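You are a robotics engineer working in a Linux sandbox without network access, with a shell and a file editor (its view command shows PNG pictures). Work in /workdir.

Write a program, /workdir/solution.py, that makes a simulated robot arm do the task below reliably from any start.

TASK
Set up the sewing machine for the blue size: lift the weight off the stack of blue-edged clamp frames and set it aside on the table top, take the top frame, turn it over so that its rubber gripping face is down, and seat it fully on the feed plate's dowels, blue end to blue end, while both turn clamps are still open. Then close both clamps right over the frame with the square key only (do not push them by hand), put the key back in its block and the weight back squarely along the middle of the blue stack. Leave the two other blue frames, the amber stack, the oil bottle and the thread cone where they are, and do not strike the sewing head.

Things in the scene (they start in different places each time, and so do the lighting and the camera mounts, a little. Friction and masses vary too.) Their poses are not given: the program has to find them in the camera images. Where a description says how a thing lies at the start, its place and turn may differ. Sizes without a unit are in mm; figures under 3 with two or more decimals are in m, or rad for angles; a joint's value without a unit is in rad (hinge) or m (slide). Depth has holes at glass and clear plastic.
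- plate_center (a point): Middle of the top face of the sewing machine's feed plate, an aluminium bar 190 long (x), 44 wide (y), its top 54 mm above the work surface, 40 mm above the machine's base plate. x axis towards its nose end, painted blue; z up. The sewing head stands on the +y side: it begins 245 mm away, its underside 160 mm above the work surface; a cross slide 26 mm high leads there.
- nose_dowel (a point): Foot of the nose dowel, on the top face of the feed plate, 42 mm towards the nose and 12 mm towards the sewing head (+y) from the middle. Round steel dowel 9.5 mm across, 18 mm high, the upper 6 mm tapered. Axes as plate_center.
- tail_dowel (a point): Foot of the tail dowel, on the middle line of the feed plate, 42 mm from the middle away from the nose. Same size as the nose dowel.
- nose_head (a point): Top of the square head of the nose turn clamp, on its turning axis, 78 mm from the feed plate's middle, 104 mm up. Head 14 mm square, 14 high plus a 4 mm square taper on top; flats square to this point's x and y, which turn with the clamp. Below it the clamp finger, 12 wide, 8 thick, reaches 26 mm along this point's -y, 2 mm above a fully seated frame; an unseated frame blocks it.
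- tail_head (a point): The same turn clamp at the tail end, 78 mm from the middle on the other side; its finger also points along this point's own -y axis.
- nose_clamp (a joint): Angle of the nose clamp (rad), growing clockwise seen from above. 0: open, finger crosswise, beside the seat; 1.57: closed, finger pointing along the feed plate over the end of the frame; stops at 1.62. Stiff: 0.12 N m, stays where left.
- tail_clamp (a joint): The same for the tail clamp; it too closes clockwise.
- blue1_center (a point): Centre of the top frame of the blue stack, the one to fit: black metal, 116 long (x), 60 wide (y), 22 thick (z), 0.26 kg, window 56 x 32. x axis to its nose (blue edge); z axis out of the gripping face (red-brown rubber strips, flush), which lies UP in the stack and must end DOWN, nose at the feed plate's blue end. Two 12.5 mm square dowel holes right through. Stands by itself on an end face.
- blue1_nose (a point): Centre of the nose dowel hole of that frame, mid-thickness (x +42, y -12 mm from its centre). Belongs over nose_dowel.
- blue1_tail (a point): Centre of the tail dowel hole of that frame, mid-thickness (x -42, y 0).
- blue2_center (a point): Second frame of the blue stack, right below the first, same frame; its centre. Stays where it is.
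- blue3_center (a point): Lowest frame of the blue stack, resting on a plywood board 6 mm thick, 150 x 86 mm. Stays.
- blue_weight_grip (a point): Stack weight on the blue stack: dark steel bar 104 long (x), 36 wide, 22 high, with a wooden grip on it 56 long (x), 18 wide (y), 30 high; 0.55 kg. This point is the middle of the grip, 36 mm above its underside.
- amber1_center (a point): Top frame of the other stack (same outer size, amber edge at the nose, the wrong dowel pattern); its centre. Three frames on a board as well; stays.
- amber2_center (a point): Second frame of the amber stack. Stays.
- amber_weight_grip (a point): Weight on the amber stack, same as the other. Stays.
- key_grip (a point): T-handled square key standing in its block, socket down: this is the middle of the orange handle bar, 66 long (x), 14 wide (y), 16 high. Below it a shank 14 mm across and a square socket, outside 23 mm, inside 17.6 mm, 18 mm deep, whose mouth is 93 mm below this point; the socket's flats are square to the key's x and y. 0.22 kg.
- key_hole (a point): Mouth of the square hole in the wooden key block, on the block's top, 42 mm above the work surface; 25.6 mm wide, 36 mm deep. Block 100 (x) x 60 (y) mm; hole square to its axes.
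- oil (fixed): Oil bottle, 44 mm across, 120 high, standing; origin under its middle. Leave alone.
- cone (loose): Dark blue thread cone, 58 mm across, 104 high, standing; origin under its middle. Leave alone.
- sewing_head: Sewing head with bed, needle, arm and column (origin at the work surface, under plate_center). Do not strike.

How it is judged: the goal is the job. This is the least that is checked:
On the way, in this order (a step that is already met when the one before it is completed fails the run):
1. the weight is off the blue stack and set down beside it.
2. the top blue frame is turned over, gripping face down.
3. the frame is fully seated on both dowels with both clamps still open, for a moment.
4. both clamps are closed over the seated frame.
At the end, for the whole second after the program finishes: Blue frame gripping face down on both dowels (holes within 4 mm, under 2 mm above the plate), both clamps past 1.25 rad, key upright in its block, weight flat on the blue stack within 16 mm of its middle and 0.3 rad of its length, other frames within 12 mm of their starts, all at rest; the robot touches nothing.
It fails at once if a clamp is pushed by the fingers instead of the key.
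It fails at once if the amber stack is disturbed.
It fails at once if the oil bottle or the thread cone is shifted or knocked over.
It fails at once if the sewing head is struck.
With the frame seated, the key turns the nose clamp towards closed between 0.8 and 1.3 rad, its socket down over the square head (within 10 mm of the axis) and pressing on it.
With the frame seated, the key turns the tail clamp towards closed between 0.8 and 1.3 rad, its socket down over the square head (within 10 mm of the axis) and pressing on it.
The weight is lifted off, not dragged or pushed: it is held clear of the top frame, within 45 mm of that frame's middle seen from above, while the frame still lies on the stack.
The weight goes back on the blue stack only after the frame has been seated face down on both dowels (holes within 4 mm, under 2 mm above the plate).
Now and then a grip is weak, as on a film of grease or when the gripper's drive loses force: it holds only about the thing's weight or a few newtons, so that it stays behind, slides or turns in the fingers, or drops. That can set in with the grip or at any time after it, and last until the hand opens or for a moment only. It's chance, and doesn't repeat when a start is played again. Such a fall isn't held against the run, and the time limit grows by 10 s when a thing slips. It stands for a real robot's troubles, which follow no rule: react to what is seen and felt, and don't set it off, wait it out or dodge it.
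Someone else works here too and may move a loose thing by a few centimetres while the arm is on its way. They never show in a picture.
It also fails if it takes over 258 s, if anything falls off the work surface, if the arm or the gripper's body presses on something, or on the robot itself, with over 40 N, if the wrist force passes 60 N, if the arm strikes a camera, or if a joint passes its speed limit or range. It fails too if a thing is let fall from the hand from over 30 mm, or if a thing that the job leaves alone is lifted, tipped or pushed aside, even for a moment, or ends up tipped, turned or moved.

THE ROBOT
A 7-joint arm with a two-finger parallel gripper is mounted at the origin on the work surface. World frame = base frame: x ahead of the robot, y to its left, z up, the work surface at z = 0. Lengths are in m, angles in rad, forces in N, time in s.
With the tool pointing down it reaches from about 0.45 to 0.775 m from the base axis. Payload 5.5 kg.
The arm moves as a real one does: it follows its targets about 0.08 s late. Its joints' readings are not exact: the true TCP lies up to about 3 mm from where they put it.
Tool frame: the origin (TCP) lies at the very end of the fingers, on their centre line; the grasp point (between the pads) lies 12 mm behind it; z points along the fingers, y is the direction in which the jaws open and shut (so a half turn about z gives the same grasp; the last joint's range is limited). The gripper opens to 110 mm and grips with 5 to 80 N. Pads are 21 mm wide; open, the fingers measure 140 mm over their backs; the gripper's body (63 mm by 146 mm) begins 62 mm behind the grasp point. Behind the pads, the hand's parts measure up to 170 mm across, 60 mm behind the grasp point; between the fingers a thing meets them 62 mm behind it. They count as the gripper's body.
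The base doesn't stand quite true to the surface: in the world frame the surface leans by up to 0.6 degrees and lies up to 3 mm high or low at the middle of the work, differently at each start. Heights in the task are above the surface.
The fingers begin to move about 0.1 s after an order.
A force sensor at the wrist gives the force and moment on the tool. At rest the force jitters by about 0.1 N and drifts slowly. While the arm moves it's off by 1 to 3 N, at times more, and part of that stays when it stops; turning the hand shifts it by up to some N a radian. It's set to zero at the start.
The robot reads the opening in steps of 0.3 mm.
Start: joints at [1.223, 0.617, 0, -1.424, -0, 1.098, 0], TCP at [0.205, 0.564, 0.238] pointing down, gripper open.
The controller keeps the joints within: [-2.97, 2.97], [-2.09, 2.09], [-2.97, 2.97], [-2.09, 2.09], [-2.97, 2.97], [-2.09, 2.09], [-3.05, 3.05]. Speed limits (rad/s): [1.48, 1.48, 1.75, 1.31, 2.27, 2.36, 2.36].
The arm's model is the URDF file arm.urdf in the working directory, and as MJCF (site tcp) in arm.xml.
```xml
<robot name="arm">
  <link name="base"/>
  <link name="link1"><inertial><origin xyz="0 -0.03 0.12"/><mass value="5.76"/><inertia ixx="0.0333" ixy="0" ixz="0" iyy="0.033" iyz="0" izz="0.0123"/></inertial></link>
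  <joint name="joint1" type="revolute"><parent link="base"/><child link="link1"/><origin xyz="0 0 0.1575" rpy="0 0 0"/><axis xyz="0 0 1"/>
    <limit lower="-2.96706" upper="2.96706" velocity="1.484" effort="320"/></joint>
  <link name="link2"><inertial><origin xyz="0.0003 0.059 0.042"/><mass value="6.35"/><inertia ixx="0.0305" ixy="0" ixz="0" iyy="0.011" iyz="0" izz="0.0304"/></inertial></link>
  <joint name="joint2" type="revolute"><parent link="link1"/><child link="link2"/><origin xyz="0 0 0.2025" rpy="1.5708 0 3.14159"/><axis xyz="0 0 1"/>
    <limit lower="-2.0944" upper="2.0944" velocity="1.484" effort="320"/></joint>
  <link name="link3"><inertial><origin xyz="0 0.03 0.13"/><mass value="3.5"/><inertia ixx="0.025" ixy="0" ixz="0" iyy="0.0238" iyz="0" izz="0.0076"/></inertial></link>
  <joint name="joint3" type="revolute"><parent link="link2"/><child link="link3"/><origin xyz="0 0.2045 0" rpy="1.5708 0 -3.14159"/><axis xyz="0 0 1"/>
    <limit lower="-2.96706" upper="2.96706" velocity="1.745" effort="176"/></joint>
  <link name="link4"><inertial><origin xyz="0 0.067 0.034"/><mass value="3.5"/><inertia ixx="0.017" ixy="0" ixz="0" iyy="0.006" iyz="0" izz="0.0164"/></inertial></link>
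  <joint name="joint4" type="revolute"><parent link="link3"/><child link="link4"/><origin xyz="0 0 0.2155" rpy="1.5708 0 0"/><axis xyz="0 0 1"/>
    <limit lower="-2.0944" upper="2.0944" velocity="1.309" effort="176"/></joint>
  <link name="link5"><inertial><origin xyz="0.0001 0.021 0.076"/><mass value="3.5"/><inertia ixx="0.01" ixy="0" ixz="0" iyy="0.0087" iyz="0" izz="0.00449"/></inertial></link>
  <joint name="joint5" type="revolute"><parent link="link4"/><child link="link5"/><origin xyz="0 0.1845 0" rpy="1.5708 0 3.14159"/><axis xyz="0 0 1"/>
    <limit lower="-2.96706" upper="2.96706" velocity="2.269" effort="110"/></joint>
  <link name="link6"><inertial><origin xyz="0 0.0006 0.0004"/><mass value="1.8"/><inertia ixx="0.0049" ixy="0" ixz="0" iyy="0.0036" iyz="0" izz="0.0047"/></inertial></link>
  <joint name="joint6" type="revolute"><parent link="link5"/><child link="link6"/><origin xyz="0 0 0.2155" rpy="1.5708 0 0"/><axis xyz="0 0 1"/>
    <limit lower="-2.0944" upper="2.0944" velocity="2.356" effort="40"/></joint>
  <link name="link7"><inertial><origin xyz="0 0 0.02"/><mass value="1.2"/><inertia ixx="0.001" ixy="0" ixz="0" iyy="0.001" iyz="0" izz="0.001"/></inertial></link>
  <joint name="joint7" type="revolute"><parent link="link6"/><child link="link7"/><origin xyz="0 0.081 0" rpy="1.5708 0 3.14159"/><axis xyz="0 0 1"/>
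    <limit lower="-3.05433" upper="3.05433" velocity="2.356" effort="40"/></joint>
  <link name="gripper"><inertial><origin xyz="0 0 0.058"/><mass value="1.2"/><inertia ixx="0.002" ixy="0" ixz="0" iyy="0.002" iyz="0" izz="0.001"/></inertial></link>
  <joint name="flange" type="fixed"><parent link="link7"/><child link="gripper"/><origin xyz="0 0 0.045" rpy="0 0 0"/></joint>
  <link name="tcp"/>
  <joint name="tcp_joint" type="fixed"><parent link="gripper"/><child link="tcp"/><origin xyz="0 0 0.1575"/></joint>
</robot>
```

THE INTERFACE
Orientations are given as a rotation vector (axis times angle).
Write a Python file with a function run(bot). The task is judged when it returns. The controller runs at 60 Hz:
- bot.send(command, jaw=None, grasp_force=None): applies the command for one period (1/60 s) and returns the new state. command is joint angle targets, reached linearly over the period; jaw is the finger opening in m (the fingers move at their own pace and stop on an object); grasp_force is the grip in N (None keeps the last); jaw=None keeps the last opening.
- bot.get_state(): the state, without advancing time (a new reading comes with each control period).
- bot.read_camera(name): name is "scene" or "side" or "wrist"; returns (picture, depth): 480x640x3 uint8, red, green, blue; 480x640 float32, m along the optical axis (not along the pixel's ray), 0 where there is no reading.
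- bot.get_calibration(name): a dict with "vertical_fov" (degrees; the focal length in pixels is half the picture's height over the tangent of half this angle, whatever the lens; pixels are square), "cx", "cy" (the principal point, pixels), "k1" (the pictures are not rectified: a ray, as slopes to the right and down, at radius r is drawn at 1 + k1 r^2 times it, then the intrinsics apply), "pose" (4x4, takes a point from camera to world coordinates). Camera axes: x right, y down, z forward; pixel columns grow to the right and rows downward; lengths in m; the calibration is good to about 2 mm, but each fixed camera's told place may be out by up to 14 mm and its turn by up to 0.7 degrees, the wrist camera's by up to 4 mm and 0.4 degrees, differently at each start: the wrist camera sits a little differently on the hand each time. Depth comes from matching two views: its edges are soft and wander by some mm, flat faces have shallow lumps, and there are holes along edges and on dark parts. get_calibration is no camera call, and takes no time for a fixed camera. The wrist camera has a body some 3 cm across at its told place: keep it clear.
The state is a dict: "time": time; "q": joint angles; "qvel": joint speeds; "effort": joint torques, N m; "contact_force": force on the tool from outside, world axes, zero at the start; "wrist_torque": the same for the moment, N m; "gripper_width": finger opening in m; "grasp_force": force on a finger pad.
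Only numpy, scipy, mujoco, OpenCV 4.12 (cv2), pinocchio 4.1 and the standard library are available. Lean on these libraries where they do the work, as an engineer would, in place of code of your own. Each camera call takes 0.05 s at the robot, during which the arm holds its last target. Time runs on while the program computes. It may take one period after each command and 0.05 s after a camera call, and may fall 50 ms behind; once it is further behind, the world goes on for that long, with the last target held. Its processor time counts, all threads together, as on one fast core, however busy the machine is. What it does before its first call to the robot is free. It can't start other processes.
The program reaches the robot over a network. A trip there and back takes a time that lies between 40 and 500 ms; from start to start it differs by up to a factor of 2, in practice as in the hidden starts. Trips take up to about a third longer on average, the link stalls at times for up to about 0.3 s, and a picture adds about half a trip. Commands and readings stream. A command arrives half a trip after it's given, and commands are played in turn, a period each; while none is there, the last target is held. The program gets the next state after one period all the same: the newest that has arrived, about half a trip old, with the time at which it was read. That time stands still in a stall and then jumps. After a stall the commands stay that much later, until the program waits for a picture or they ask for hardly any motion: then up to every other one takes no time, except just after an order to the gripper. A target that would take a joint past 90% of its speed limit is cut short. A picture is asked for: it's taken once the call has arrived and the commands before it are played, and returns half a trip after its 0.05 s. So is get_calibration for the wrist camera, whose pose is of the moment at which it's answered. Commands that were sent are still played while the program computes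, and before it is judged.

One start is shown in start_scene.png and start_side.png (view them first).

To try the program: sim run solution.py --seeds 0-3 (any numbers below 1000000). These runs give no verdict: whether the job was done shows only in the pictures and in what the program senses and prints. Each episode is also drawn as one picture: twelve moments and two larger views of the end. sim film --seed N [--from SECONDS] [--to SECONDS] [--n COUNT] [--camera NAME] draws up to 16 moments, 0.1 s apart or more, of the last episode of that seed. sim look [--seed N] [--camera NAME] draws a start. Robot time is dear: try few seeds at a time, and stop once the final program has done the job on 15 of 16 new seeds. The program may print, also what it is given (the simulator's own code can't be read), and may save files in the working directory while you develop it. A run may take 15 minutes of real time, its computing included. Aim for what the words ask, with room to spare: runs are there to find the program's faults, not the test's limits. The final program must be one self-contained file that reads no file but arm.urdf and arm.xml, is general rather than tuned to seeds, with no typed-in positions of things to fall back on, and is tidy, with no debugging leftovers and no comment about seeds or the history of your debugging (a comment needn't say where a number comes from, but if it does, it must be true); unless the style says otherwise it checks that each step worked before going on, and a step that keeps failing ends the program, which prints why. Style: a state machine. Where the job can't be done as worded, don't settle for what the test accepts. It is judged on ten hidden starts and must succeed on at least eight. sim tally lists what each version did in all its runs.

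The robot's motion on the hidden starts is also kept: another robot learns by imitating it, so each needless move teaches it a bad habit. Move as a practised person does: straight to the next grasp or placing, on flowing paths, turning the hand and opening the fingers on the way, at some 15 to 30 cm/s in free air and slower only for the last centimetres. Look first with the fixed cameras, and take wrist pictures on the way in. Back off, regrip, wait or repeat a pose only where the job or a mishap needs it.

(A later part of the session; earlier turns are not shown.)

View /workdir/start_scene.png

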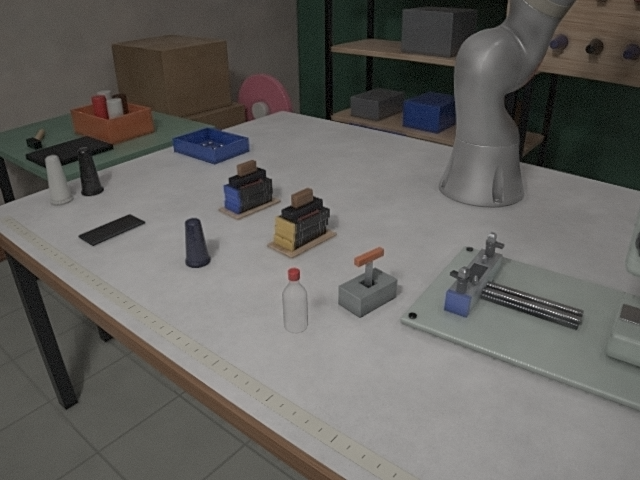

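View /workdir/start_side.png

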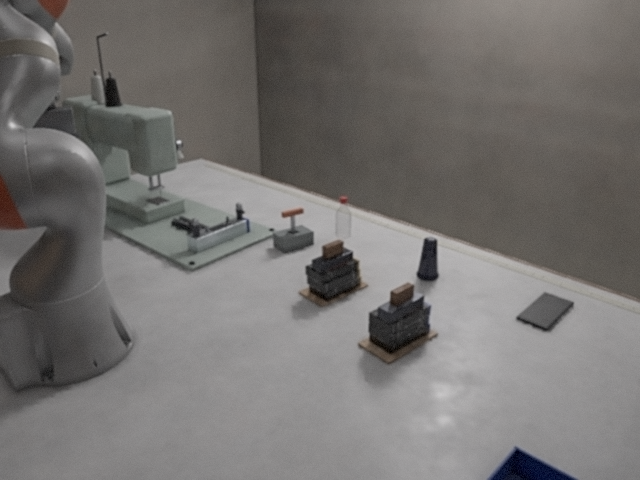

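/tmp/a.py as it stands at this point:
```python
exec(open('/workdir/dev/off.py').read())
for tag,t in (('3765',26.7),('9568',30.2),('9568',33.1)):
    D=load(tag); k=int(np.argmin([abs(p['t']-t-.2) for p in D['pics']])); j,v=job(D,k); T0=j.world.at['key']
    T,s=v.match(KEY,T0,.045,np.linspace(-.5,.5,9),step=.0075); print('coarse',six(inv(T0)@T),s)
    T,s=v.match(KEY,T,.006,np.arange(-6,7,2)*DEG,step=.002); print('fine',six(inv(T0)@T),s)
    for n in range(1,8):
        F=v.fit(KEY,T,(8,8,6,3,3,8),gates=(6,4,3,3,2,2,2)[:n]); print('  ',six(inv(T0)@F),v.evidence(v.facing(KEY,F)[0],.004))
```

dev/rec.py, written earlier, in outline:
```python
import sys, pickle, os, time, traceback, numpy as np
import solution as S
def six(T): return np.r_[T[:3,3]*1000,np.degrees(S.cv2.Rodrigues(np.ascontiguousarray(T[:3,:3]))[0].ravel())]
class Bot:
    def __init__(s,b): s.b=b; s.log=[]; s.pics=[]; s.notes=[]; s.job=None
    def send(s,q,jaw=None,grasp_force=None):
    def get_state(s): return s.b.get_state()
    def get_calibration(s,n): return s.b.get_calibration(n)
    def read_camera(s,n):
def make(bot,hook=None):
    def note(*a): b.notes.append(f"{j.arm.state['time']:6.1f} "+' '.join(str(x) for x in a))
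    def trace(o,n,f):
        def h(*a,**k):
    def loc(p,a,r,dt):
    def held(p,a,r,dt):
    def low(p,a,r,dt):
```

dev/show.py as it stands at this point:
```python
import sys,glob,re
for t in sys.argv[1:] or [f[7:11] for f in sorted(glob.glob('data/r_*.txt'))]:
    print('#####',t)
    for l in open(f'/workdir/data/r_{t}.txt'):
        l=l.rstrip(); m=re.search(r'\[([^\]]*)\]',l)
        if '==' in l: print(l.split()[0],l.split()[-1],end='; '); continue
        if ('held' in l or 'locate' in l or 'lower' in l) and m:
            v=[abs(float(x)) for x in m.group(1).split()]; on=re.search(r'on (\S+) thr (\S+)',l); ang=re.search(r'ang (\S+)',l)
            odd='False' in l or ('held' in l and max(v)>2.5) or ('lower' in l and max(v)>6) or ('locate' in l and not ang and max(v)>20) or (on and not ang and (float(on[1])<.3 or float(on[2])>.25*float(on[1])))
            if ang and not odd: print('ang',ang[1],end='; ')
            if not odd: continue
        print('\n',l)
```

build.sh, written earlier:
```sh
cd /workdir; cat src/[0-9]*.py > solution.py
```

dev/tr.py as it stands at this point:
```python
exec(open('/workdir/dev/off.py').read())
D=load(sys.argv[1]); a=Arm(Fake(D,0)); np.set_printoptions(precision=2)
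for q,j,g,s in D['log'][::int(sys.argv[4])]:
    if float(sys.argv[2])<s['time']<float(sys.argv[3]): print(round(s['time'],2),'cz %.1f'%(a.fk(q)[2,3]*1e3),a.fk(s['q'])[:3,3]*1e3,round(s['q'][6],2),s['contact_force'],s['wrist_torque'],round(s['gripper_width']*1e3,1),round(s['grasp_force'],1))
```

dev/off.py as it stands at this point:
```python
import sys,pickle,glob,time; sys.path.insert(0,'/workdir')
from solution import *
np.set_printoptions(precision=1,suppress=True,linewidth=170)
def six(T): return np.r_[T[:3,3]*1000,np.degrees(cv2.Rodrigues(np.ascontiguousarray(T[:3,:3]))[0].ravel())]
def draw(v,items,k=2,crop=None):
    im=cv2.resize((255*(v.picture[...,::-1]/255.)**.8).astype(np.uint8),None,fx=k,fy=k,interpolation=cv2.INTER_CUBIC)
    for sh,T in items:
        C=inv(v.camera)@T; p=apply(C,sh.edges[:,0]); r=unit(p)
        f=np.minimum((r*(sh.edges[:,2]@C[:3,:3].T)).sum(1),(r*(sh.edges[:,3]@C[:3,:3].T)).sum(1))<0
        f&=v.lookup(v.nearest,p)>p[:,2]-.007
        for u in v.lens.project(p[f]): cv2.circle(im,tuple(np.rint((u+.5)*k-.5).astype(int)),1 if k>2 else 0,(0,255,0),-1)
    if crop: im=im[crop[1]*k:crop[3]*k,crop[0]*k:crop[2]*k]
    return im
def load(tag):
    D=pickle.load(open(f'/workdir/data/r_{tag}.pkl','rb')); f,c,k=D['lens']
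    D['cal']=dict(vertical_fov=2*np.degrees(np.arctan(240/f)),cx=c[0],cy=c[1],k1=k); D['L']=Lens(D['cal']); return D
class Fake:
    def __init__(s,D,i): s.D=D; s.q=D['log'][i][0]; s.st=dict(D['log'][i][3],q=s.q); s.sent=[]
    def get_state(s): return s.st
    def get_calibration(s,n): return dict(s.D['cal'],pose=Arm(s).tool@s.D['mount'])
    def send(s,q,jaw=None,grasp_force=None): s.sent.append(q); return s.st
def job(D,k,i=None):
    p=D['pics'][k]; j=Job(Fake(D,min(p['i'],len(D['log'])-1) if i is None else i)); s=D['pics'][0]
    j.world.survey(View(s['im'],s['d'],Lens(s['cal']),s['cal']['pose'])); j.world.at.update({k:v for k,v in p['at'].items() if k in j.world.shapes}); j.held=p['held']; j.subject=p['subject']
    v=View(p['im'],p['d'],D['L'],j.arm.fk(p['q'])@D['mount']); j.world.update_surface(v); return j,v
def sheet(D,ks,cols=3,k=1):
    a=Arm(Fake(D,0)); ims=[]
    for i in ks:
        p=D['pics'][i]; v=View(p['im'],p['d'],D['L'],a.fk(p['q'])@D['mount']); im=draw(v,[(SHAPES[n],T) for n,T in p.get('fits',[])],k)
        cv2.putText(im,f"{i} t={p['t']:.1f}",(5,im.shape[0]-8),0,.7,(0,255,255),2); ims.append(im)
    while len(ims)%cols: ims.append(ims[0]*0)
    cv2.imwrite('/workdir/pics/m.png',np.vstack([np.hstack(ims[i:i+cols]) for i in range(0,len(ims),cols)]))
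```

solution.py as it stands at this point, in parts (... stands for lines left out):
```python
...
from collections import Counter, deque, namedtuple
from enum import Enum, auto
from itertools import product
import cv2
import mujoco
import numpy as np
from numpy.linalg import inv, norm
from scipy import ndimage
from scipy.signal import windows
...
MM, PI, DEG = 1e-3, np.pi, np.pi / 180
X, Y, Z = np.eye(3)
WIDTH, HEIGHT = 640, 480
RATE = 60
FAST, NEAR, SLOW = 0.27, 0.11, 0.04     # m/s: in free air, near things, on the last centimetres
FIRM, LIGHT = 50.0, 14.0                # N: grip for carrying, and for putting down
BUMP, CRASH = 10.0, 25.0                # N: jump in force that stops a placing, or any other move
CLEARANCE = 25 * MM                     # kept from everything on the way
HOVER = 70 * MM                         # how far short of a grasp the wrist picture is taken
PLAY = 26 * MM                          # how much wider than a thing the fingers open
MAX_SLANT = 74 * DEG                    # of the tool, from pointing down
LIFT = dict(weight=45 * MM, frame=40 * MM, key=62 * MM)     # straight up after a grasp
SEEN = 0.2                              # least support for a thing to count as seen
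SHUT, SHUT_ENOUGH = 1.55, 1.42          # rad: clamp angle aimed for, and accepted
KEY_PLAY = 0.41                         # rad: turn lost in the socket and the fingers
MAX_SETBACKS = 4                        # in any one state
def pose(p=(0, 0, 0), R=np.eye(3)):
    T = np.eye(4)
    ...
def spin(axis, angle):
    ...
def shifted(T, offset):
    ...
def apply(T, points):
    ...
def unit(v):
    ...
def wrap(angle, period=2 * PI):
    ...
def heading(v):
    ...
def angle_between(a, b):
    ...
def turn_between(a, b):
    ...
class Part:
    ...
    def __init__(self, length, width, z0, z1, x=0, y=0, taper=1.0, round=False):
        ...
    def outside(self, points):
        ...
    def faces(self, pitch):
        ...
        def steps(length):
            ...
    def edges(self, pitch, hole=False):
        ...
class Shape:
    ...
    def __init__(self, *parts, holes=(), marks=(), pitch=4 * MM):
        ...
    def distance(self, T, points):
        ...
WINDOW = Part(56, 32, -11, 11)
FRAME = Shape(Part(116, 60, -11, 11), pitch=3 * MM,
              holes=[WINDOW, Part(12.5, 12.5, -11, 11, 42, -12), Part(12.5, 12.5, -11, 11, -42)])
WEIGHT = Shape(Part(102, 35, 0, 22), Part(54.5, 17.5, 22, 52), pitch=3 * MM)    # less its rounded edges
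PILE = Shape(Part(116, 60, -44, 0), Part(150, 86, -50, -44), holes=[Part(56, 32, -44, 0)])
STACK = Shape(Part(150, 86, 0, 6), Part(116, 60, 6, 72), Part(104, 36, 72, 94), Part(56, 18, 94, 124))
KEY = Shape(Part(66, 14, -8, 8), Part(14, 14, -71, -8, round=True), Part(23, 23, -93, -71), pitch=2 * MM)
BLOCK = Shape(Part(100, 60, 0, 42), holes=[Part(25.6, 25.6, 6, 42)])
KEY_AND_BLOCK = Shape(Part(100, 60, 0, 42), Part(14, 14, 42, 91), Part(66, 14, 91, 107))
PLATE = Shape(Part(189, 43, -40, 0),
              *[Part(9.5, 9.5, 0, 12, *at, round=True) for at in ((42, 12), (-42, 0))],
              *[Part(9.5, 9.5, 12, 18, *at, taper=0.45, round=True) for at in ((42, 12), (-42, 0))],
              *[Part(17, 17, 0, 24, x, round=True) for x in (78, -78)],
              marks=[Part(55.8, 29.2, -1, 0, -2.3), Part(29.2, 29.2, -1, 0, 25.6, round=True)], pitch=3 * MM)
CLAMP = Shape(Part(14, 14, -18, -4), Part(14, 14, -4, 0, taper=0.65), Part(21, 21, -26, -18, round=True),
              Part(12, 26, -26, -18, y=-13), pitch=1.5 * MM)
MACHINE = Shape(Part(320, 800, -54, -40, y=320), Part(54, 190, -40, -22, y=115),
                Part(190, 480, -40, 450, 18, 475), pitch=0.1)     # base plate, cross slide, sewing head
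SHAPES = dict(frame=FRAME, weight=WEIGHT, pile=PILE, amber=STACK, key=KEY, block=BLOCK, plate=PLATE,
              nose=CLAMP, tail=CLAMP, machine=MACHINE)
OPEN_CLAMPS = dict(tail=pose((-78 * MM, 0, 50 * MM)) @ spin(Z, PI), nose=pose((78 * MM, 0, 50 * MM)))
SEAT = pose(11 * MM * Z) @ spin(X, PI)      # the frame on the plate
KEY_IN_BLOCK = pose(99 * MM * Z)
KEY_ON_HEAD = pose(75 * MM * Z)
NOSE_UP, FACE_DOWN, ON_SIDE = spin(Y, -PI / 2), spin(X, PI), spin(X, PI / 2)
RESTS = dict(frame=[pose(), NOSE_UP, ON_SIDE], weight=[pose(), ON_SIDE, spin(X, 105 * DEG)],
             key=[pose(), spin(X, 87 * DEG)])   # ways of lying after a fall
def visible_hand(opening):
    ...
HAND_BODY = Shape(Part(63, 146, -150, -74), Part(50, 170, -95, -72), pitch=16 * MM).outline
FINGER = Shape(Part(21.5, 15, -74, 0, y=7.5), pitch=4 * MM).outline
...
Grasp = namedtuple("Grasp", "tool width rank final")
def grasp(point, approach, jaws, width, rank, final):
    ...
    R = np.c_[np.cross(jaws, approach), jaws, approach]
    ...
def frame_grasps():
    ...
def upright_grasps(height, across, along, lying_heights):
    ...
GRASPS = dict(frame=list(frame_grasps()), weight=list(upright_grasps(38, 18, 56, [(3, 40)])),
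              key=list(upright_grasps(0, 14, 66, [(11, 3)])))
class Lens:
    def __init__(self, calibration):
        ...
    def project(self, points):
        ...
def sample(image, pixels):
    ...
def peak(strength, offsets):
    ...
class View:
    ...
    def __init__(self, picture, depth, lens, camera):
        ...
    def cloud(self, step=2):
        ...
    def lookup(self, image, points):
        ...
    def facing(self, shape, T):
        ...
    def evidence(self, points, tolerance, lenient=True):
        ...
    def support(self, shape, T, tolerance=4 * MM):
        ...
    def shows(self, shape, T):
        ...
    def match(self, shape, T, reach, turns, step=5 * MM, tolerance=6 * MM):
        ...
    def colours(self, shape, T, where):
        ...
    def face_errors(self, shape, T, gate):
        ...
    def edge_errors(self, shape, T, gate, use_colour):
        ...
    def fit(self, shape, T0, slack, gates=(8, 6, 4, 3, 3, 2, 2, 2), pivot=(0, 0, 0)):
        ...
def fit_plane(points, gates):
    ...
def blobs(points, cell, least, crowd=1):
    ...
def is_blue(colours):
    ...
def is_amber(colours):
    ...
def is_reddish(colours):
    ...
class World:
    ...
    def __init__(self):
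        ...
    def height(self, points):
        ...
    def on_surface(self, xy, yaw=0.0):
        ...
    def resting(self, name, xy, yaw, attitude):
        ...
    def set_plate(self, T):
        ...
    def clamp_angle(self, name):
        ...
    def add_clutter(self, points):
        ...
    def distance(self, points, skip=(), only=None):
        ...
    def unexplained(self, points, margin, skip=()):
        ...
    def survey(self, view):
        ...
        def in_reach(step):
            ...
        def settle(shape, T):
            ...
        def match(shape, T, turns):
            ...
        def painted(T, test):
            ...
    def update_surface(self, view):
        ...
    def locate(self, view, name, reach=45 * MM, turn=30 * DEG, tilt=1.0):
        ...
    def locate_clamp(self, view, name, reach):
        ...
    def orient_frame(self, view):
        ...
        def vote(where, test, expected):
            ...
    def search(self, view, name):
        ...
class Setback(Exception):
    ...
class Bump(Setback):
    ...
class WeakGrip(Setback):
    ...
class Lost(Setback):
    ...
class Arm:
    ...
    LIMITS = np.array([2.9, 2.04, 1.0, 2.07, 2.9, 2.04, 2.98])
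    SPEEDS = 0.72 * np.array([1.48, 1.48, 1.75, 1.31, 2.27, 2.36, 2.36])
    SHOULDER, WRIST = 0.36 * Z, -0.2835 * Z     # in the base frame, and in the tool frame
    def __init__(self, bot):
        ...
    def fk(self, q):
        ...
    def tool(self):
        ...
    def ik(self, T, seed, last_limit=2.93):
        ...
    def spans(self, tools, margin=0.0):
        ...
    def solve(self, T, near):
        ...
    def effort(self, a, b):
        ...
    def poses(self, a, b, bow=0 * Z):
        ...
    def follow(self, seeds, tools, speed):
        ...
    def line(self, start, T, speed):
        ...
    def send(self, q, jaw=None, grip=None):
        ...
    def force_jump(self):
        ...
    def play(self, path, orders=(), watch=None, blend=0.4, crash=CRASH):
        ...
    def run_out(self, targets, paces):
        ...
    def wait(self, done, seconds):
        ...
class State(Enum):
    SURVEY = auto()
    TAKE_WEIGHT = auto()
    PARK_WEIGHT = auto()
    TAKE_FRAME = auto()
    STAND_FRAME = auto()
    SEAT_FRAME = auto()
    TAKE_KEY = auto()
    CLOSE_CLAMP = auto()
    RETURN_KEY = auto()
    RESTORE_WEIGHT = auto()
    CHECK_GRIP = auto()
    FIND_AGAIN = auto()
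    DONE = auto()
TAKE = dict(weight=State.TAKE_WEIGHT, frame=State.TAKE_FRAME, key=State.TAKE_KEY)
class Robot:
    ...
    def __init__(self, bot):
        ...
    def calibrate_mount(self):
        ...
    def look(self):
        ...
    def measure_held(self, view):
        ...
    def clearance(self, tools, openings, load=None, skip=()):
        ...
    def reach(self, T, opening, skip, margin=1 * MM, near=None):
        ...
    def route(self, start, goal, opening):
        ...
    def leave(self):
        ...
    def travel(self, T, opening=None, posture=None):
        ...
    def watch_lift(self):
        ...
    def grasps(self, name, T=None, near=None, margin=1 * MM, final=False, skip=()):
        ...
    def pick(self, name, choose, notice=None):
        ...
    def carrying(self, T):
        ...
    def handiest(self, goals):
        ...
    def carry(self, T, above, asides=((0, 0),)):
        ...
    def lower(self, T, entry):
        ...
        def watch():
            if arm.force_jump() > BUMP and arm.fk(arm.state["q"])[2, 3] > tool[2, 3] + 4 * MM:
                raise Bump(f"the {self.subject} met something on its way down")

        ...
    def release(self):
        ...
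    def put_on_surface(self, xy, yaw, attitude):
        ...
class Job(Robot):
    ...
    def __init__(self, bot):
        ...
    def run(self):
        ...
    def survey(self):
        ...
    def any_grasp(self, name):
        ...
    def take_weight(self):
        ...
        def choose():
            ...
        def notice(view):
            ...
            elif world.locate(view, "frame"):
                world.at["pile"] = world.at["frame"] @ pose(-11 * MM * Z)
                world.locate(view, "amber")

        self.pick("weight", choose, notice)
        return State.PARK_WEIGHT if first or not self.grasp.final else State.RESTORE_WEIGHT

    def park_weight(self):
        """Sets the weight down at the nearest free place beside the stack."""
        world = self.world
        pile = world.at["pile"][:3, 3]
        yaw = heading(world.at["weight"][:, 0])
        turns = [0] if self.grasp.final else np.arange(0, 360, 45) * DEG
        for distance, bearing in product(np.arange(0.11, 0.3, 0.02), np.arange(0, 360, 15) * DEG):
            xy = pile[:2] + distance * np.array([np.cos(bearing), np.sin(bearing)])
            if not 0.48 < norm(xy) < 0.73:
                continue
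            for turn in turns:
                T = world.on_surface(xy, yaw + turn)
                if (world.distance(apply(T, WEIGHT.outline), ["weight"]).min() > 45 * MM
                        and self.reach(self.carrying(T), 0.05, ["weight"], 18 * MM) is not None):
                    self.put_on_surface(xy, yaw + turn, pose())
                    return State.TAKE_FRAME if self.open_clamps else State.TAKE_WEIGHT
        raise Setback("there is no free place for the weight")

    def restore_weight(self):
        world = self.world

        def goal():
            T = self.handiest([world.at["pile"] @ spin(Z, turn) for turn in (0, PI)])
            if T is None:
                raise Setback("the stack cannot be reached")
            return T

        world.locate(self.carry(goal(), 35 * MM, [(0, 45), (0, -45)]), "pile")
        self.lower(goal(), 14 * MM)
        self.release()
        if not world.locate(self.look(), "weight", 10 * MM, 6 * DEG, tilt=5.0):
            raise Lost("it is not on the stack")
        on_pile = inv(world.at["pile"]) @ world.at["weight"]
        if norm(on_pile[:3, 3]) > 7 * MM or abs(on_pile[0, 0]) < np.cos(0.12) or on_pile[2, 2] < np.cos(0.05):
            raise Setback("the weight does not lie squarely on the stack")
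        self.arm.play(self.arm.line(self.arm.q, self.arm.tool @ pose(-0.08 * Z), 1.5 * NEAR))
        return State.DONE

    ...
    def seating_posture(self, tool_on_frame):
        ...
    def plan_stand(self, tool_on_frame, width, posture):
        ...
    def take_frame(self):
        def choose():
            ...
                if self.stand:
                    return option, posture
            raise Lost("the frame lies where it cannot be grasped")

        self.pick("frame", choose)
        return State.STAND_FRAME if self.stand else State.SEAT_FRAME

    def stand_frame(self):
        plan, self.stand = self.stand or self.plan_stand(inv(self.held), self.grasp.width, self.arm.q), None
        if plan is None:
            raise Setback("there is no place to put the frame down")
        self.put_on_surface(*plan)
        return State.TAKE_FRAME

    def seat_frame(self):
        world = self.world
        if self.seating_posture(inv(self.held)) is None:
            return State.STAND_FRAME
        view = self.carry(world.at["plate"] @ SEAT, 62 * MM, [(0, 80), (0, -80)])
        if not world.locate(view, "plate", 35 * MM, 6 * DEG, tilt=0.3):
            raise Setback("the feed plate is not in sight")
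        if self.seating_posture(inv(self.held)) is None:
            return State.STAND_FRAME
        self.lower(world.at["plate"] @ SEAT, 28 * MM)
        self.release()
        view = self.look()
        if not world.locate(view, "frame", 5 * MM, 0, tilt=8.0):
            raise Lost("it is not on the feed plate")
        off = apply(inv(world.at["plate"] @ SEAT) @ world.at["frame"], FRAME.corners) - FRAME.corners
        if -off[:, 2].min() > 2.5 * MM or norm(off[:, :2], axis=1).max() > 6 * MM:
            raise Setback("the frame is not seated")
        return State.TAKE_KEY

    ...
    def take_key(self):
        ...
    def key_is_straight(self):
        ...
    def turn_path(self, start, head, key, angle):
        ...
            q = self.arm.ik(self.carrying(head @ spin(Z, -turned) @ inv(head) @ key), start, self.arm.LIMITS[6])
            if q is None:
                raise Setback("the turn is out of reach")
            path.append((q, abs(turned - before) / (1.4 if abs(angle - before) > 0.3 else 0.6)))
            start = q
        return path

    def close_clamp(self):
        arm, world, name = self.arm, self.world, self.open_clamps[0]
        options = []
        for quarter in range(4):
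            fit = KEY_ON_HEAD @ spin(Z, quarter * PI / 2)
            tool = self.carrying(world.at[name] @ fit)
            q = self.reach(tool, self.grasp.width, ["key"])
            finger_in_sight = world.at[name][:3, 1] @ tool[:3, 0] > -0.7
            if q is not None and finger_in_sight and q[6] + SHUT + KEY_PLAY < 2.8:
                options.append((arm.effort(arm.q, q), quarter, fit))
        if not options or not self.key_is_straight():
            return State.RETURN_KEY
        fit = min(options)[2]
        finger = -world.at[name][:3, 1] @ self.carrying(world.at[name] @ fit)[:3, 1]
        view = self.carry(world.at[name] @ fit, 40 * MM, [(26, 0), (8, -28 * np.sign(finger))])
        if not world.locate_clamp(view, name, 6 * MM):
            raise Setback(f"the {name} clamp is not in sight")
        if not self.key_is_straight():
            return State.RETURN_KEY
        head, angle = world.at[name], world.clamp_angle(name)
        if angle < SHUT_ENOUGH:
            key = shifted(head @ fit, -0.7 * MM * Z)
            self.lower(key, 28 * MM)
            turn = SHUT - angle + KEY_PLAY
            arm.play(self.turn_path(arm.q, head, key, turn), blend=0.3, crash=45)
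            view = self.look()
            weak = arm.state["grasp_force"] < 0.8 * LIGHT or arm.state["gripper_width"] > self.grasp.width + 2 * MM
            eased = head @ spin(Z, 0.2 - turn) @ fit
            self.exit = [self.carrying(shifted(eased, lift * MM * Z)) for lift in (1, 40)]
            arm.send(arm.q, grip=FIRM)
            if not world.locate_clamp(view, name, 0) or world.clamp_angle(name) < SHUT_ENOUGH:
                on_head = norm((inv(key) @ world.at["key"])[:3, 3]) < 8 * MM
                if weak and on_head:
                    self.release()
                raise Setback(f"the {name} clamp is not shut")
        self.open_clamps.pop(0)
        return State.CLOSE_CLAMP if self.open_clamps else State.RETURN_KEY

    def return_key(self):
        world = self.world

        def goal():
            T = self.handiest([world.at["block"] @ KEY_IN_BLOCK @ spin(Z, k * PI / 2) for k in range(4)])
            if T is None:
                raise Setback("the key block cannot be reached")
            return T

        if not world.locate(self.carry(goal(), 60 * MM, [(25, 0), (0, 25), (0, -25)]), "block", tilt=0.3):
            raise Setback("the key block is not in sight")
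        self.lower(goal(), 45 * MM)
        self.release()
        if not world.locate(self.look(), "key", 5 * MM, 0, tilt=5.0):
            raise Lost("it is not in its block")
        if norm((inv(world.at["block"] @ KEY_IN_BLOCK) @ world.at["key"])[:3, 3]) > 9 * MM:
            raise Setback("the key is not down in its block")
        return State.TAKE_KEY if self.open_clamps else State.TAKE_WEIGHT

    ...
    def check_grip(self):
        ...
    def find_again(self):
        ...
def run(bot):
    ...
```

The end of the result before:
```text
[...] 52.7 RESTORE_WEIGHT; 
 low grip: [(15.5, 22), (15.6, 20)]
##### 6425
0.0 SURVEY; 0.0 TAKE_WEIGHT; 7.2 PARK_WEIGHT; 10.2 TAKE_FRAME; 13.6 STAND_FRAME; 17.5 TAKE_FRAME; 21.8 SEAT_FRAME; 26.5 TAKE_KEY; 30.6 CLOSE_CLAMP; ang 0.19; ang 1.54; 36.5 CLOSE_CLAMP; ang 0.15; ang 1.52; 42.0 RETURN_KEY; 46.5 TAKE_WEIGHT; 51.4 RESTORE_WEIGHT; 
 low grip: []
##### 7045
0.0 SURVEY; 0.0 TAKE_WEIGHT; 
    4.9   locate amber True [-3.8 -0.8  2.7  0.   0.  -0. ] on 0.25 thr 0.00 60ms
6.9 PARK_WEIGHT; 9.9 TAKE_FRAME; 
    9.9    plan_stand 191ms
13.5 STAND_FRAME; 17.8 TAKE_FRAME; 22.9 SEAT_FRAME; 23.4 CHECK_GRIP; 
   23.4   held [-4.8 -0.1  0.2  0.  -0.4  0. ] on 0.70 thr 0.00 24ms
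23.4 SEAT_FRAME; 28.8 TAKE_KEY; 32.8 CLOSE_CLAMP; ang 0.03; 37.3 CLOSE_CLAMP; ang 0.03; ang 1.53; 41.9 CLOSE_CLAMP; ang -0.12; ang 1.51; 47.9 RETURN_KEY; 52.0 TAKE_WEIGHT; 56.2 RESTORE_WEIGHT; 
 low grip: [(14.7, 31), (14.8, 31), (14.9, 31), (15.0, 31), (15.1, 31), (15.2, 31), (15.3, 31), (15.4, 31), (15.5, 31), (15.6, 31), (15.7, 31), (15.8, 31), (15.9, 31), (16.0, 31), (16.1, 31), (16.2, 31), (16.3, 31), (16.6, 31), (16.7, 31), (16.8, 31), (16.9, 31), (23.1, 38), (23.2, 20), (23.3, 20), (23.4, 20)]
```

```bash
cd /workdir; python3 dev/tr.py 7045 35.7 37.0 3; grep -A8 '32.8 ==' data/r_7045.txt; tail -9 data/r_5096.txt; cat > /tmp/a.py <<'E'
exec(open('/workdir/dev/off.py').read())
ims=[]
for tag,t in (('5096',50.6),('5096',54),('7045',35),('7045',38)):
    D=load(tag); k=int(np.argmin([abs(p['t']-t-.2) for p in D['pics']])); j,v=job(D,k); p=D['pics'][k]
    ims.append(draw(v,[(SHAPES[n],T) for n,T in p['fits']],*((1,) if tag=='5096' else (4,(220,190,380,310)))))
cv2.imwrite('pics/m.png',np.vstack([np.hstack(ims[:2]),np.hstack(ims[2:])]))
E
python3 /tmp/a.py
```

View /workdir/pics/m.png

```text
35.72 cz 187.5 [401.03 214.41 198.45] -2.7 [ 6.58  3.9  -2.43] [ 0.06  0.02 -0.11] 13.8 14.0
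35.77 cz 185.5 [399.37 218.86 195.74] -2.69 [ 6.77  4.35 -2.11] [ 0.13  0.06 -0.11] 13.8 14.0
35.8 cz 183.5 [398.57 220.98 194.03] -2.68 [ 7.12  4.35 -2.27] [ 0.12  0.05 -0.11] 13.8 14.0
35.87 cz 181.5 [397.73 223.23 190.96] -2.67 [ 6.82  3.4  -1.53] [ 0.07  0.03 -0.11] 13.8 14.0
35.91 cz 179.5 [397.53 223.7  189.18] -2.67 [ 7.18  3.23 -2.62] [ 0.02  0.02 -0.11] 13.8 14.0
35.96 cz 177.5 [397.49 223.86 187.23] -2.67 [ 7.22  2.66 -2.48] [ 0.    0.01 -0.11] 13.8 14.0
36.02 cz 175.5 [397.52 223.92 185.08] -2.67 [ 7.31  2.8  -1.97] [-0.01  0.   -0.11] 13.8 14.0
36.04 cz 173.5 [397.52 223.92 184.11] -2.67 [ 7.02  2.83 -1.97] [-0.    0.01 -0.11] 13.8 14.0
36.09 cz 171.6 [397.53 223.94 182.14] -2.67 [ 7.05  2.53 -2.1 ] [-0.01 -0.   -0.11] 13.8 14.0
36.17 cz 169.8 [397.52 223.93 179.17] -2.67 [ 7.    2.39 -2.66] [-0.01  0.01 -0.11] 13.8 14.0
36.21 cz 168.4 [397.52 223.92 177.66] -2.67 [ 6.91  2.82 -1.82] [-0.    0.   -0.11] 13.8 14.0
36.27 cz 167.5 [397.52 223.93 175.45] -2.67 [ 7.    2.58 -1.63] [-0.    0.01 -0.11] 13.8 14.0
36.28 cz 167.1 [397.53 223.93 174.81] -2.67 [ 7.11  2.56 -1.94] [-0.01 -0.   -0.11] 13.8 14.0
36.37 cz 167.0 [397.5  223.94 171.6 ] -2.67 [ 7.31  2.79 -2.09] [-0.01  0.01 -0.12] 13.8 14.0
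36.42 cz 167.0 [397.85 224.11 170.27] -2.67 [ 6.93  1.92 26.18] [-0.23  0.05 -0.12] 13.8 14.0
36.47 cz 167.4 [398.04 224.19 169.15] -2.67 [ 6.62  1.66 25.49] [-0.31  0.05 -0.11] 13.8 14.0
36.52 cz 168.3 [398.07 224.19 168.3 ] -2.67 [ 6.6   1.39 25.5 ] [-0.32  0.05 -0.11] 13.8 14.0
36.54 cz 169.9 [398.07 224.2  168.01] -2.67 [ 6.56  1.45 25.57] [-0.33  0.05 -0.11] 13.8 14.0
36.61 cz 172.1 [398.08 224.2  167.7 ] -2.67 [ 6.6   1.51 25.66] [-0.32  0.04 -0.11] 13.8 14.0
36.66 cz 174.4 [398.03 224.17 167.78] -2.67 [ 6.88  1.58 18.73] [-0.28 -0.02 -0.11] 13.8 14.0
36.69 cz 176.8 [397.95 224.13 167.92] -2.67 [7.85 2.15 6.64] [-0.15 -0.23 -0.11] 13.8 14.0
36.76 cz 179.2 [397.54 223.95 168.79] -2.67 [ 6.93  2.58 -2.96] [-0.01  0.03 -0.11] 13.8 14.0
36.78 cz 181.6 [397.49 223.92 169.5 ] -2.67 [ 7.    2.69 -2.97] [-0.01  0.02 -0.11] 13.8 14.0
36.86 cz 184.0 [397.48 223.92 172.47] -2.67 [ 6.67  2.87 -2.5 ] [-0.    0.   -0.11] 13.8 14.0
36.92 cz 186.4 [397.51 223.92 175.56] -2.67 [ 6.97  2.84 -1.87] [-0.01 -0.   -0.1 ] 13.8 14.0
36.97 cz 188.9 [397.51 223.92 177.55] -2.67 [ 6.97  2.62 -2.27] [-0.01 -0.   -0.1 ] 13.8 14.0
  32.8 == CLOSE_CLAMP
  34.9   held [ 0.3  0.   0.  -0.   0.2  0. ] on 0.47 thr 0.00 20ms
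  34.9   locate tail True [-0.3 -1.4  0.4 -0.1 -0.1 -1.9] on 0.79 thr 0.00 20ms ang 0.03
  37.3 == CLOSE_CLAMP
  38.0   held [-0.3 -0.  -0.7 -0.1  0.7  0. ] on 0.49 thr 0.00 24ms
  38.0   locate tail True [-0.   0.2 -0.  -0.1 -0.2  0.1] on 0.71 thr 0.00 28ms ang 0.03
  39.5   lower dF max [0.9 1.9 1.5] end [ 0.4 -0.3 -0.5]
  41.5   held [ 0.6 -0.1  0.   0.   0.6 -0. ] on 0.52 thr 0.00 24ms
  41.9   locate tail True [ -0.   -0.1  -0.5  -0.1   0.2 -86. ] on 0.22 thr 0.00 13ms ang 1.53
  48.6 == TAKE_WEIGHT
  50.6   locate pile False [0. 0. 0. 0. 0. 0.] on 0.19 thr 0.06 37ms 
  50.6   locate weight True [-0.3 -0.1 -0.3 -0.   0.  -0.1] on 0.79 thr 0.00 46ms 
  52.7 == RESTORE_WEIGHT
  54.2   held [ 0.5  0.1  0.4 -0.1 -0.4  0. ] on 0.58 thr 0.00 20ms
  54.2   locate pile True [ 0.7  5.4  0.4 -0.9 -0.1 -0.6] on 0.36 thr 0.01 48ms 
  55.5   lower dF max [0.7 3.2 1.6] end [ 0.   0.2 -0.4]
  56.0   locate weight True [-0.4  0.3 -0.4  0.8  0.2  0.1] on 0.66 thr 0.00 12ms 
low grip: [(15.5, 22), (15.6, 20)]
```

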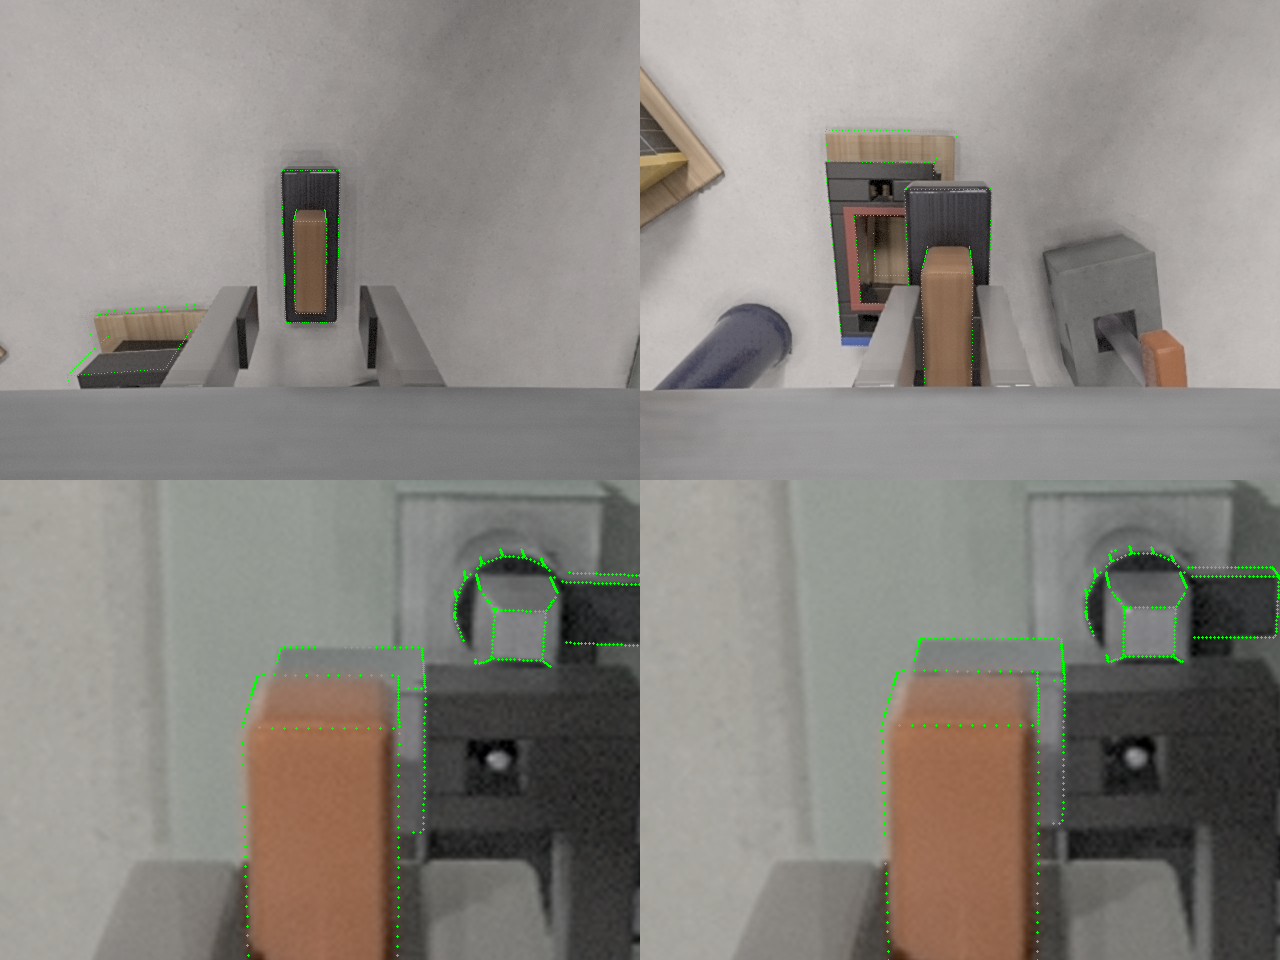

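```bash
cd /workdir; python3 - <<'E'
exec(open('/workdir/dev/ed.py').read())
sub('60','tool[2, 3] + 4 * MM','tool[2, 3] + 8 * MM')
E
bash dev/build.sh
cat > dev/drop.py <<'E'
# development only: opens the fingers a little at a chosen moment, to test the recovery
import sys, json; sys.path.insert(0,'/workdir/dev')
import rec, numpy as np
def run(bot):
    tag='%04d'%int(bot.get_calibration('scene')['pose'][0,3]*1e6%1e4)
    plans=json.load(open('/workdir/dev/drops.json')); plan=plans.get(tag) or plans['*']
    def hook(j,b,note):
        st=dict(n=None,todo=list(plan))
        for name in ('park_weight','stand_frame','seat_frame','close_clamp','return_key','restore_weight'):
            def wrap(f,name=name):
                def g():
                    st['n']=0 if st['todo'] and st['todo'][0][0]==name else None
                    return f()
                return g
            setattr(j,name,wrap(getattr(j,name)))
        send=b.send
        def s(q,jaw=None,grasp_force=None):
            if st['n'] is not None and j.held is not None:
                st['n']+=1; k=int(st['todo'][0][1]*60)
                if st['n']==k: jaw=j.grasp.width+.008; note('FORCED DROP at',rec.six(j.arm.tool)[:3])
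                if st['n']==k+20: jaw=max(0,j.grasp.width-.012); st['n']=None; st['todo'].pop(0)
            return send(q,jaw=jaw,grasp_force=grasp_force)
        b.send=s
    rec.make(bot,hook)
E
echo '{"5096":[["park_weight",0.9]],"6425":[["stand_frame",1.6]],"7045":[["seat_frame",1.7]],"3765":[["close_clamp",1.3]]}' > dev/drops.json; rm data/r_*; sim run dev/drop.py --seeds 6-9; python3 dev/show.py
```

```text
seed 6: ran (14.65 s, 1.3 s of it while the program computed)
  peaks (forces smoothed over 0.04 s; joint_speed as a share of its limit): {'wrist_N': 7.15, 'joint_speed': 0.63}
  printed:
    8.9 s, PARK_WEIGHT: it slipped out of the fingers
    10.9 s, TAKE_WEIGHT: the weight lies where it cannot be grasped
    11.6 s, TAKE_WEIGHT: the weight lies where it cannot be grasped
    12.1 s, TAKE_WEIGHT: the weight lies where it cannot be grasped
    12.6 s, TAKE_WEIGHT: the weight lies where it cannot be grasped
    12.9 s, TAKE_WEIGHT: the weight lies where it cannot be grasped
    Giving up: TAKE_WEIGHT keeps failing.
    tag 5096
seed 7: ran (69.64 s, 1.46 s of it while the program computed)
  peaks (forces smoothed over 0.04 s; joint_speed as a share of its limit): {'wrist_N': 7.74, 'joint_speed': 0.72}
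  printed:
    16.1 s, STAND_FRAME: it slipped out of the fingers
    30.9 s, SEAT_FRAME: the grip on the frame is weak
    The frame is seated and clamped; key and weight are back.
    tag 6425
seed 8: ran (185.99 s, 156.71 s of it while the program computed)
  peaks (forces smoothed over 0.04 s; joint_speed as a share of its limit): {'wrist_N': 7.84, 'joint_speed': 0.72}
  printed:
    24.6 s, SEAT_FRAME: it slipped out of the fingers
    26.8 s, TAKE_FRAME: the frame lies where it cannot be grasped
    57.6 s, TAKE_FRAME: the frame lies where it cannot be grasped
    85.8 s, TAKE_FRAME: the frame lies where it cannot be grasped
    116.7 s, TAKE_FRAME: the frame lies where it cannot be grasped
    152.6 s, TAKE_FRAME: the frame lies where it cannot be grasped
    Giving up: TAKE_FRAME keeps failing.
    tag 7045
seed 9: ran (36.87 s, 1.18 s of it while the program computed)
  peaks (forces smoothed over 0.04 s; joint_speed as a share of its limit): {'wrist_N': 8.2, 'joint_speed': 0.72}
  printed:
    31.1 s, CLOSE_CLAMP: it slipped out of the fingers
    34.1 s, TAKE_KEY: the key lies where it cannot be grasped
    34.5 s, TAKE_KEY: the key lies where it cannot be grasped
    34.8 s, TAKE_KEY: the key lies where it cannot be grasped
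    35.0 s, TAKE_KEY: the key lies where it cannot be grasped
    35.3 s, TAKE_KEY: the key lies where it cannot be grasped
    Giving up: TAKE_KEY keeps failing.
    tag 3765
seed 6 drawn, picture: /workdir/pics/film_33_6.png
seed 7 drawn, picture: /workdir/pics/film_33_7.png
seed 8 drawn, picture: /workdir/pics/film_33_8.png
seed 9 drawn, picture: /workdir/pics/film_33_9.png
4 run
##### 3765
0.0 SURVEY; 0.0 TAKE_WEIGHT; 6.4 PARK_WEIGHT; 9.2 TAKE_FRAME; 
    9.2    plan_stand 87ms
12.7 STAND_FRAME; 16.4 TAKE_FRAME; 
   16.4    route 82ms
20.6 SEAT_FRAME; 
   22.9   held [ 0.1  0.2  2.8 -0.2 -1.6  0.1] on 0.56 thr 0.00 24ms
25.1 TAKE_KEY; 29.0 CLOSE_CLAMP; 
   30.3 FORCED DROP at [581.6 114.9 173.4]
31.1 FIND_AGAIN; 
   31.5   locate key False [0. 0. 0. 0. 0. 0.] on 0.01 thr 0.01 24ms

   34.1   locate pile False [-0.  0.  0.  0.  0.  0.] on 0.00 thr 0.00 25ms

   34.1   locate amber False [0. 0. 0. 0. 0. 0.] on 0.00 thr 0.00 21ms

   34.1   locate key True [ 445.5  186.    19.7   42.2 -100.2 -100.5] on 0.89 thr 0.00 160ms
34.1 TAKE_KEY; 34.1 FIND_AGAIN; 34.5 TAKE_KEY; 34.5 FIND_AGAIN; 34.8 TAKE_KEY; 34.8 FIND_AGAIN; 35.0 TAKE_KEY; 35.0 FIND_AGAIN; 35.3 TAKE_KEY; 
 low grip: [(29.9, 34), (30.0, 34), (30.1, 34), (30.2, 34), (30.3, 34)]
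##### 5096
0.0 SURVEY; 0.0 TAKE_WEIGHT; 7.2 PARK_WEIGHT; 
    8.0 FORCED DROP at [ 595.2 -152.5  136.9]
8.9 FIND_AGAIN; 
    9.4   locate weight False [ 0. -0.  0.  0.  0.  0.] on 0.00 thr 0.00 20ms

   10.9   locate plate False [0. 0. 0. 0. 0. 0.] on 0.08 thr 0.01 20ms

   10.9   locate weight True [575.7 -63.1  26.3   2.1 143.5 107.2] on 0.85 thr 0.00 204ms
10.9 TAKE_WEIGHT; 10.9 FIND_AGAIN; 11.6 TAKE_WEIGHT; 11.6 FIND_AGAIN; 12.1 TAKE_WEIGHT; 12.1 FIND_AGAIN; 12.6 TAKE_WEIGHT; 12.6 FIND_AGAIN; 12.9 TAKE_WEIGHT; 
 low grip: []
##### 6425
0.0 SURVEY; 0.0 TAKE_WEIGHT; 7.3 PARK_WEIGHT; 10.2 TAKE_FRAME; 13.7 STAND_FRAME; 
   15.2 FORCED DROP at [ 399.1 -136.6   93.4]
16.1 FIND_AGAIN; 
   16.5   locate frame False [ 0. -0. -0.  0.  0.  0.] on 0.00 thr 0.00 84ms

   19.2   locate block False [0. 0. 0. 0. 0. 0.] on 0.07 thr 0.06 20ms

   19.2   locate pile False [0. 0. 0. 0. 0. 0.] on 0.15 thr 0.00 28ms

   19.2   locate frame True [389.3 -15.9  12.5   0.1  -0.6  71.1] on 0.94 thr 0.00 179ms
19.2 TAKE_FRAME; 22.7 STAND_FRAME; 
   25.0   held [ 0.1 -0.  -6.8 -0.1  0.1 -0. ] on 0.61 thr 0.00 24ms
26.5 TAKE_FRAME; 30.6 SEAT_FRAME; 30.9 CHECK_GRIP; 
   31.0   held [-3.7  0.   0.9 -0.  -0.6 -0.1] on 0.61 thr 0.00 24ms
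31.5 TAKE_FRAME; 34.3 SEAT_FRAME; 38.9 TAKE_KEY; 43.0 CLOSE_CLAMP; ang 0.17; ang 1.55; 49.2 CLOSE_CLAMP; ang 0.15; ang 1.53; 54.7 RETURN_KEY; 59.0 TAKE_WEIGHT; 64.1 RESTORE_WEIGHT; 
 low grip: [(23.6, 15), (30.8, 7), (30.9, 7), (31.0, 7)]
##### 7045
0.0 SURVEY; 0.0 TAKE_WEIGHT; 
    4.6   locate amber True [-1.8  0.1  2.3 -0.1  0.1 -1.5] on 0.25 thr 0.00 52ms
6.7 PARK_WEIGHT; 9.7 TAKE_FRAME; 
    9.7    plan_stand 84ms
13.2 STAND_FRAME; 
   13.2    route 123ms
17.5 TAKE_FRAME; 21.9 SEAT_FRAME; 
   23.6 FORCED DROP at [426.   61.7 109.4]
24.6 FIND_AGAIN; 
   25.2   locate frame False [0. 0. 0. 0. 0. 0.] on 0.05 thr 0.43 28ms

   26.8   locate amber False [ 0. -0. -0.  0.  0.  0.] on 0.00 thr 0.00 12ms

   26.8   locate frame True [ 421.5   50.4   11.3    0.2    0.1 -111.6] on 0.94 thr 0.01 116ms
26.8 TAKE_FRAME; 
   26.8    plan_stand 6995ms

   26.8    plan_stand 7798ms

   26.8    plan_stand 528ms

   26.8    plan_stand 8677ms

   26.8    plan_stand 9418ms

   26.8    plan_stand 10087ms
26.8 FIND_AGAIN; 57.6 TAKE_FRAME; 
   57.6    plan_stand 7603ms

   57.6    plan_stand 6620ms

   57.6    plan_stand 692ms

   57.6    plan_stand 7839ms

   57.6    plan_stand 9867ms

   57.6    plan_stand 7560ms
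57.6 FIND_AGAIN; 85.8 TAKE_FRAME; 
   85.8    plan_stand 4571ms

   85.8    plan_stand 5813ms

   85.8    plan_stand 748ms

   85.8    plan_stand 6452ms

   85.8    plan_stand 10455ms

   85.8    plan_stand 9254ms
85.8 FIND_AGAIN; 116.7 TAKE_FRAME; 
  116.7    plan_stand 7929ms

  116.7    plan_stand 7815ms

  116.7    plan_stand 768ms

  116.7    plan_stand 9051ms

  116.7    plan_stand 7915ms

  116.7    plan_stand 7571ms
116.7 FIND_AGAIN; 152.6 TAKE_FRAME; 
  152.6    plan_stand 4944ms

  152.6    plan_stand 6371ms

  152.6    plan_stand 540ms

  152.6    plan_stand 8756ms

  152.6    plan_stand 8194ms

  152.6    plan_stand 9462ms

 low grip: []
```

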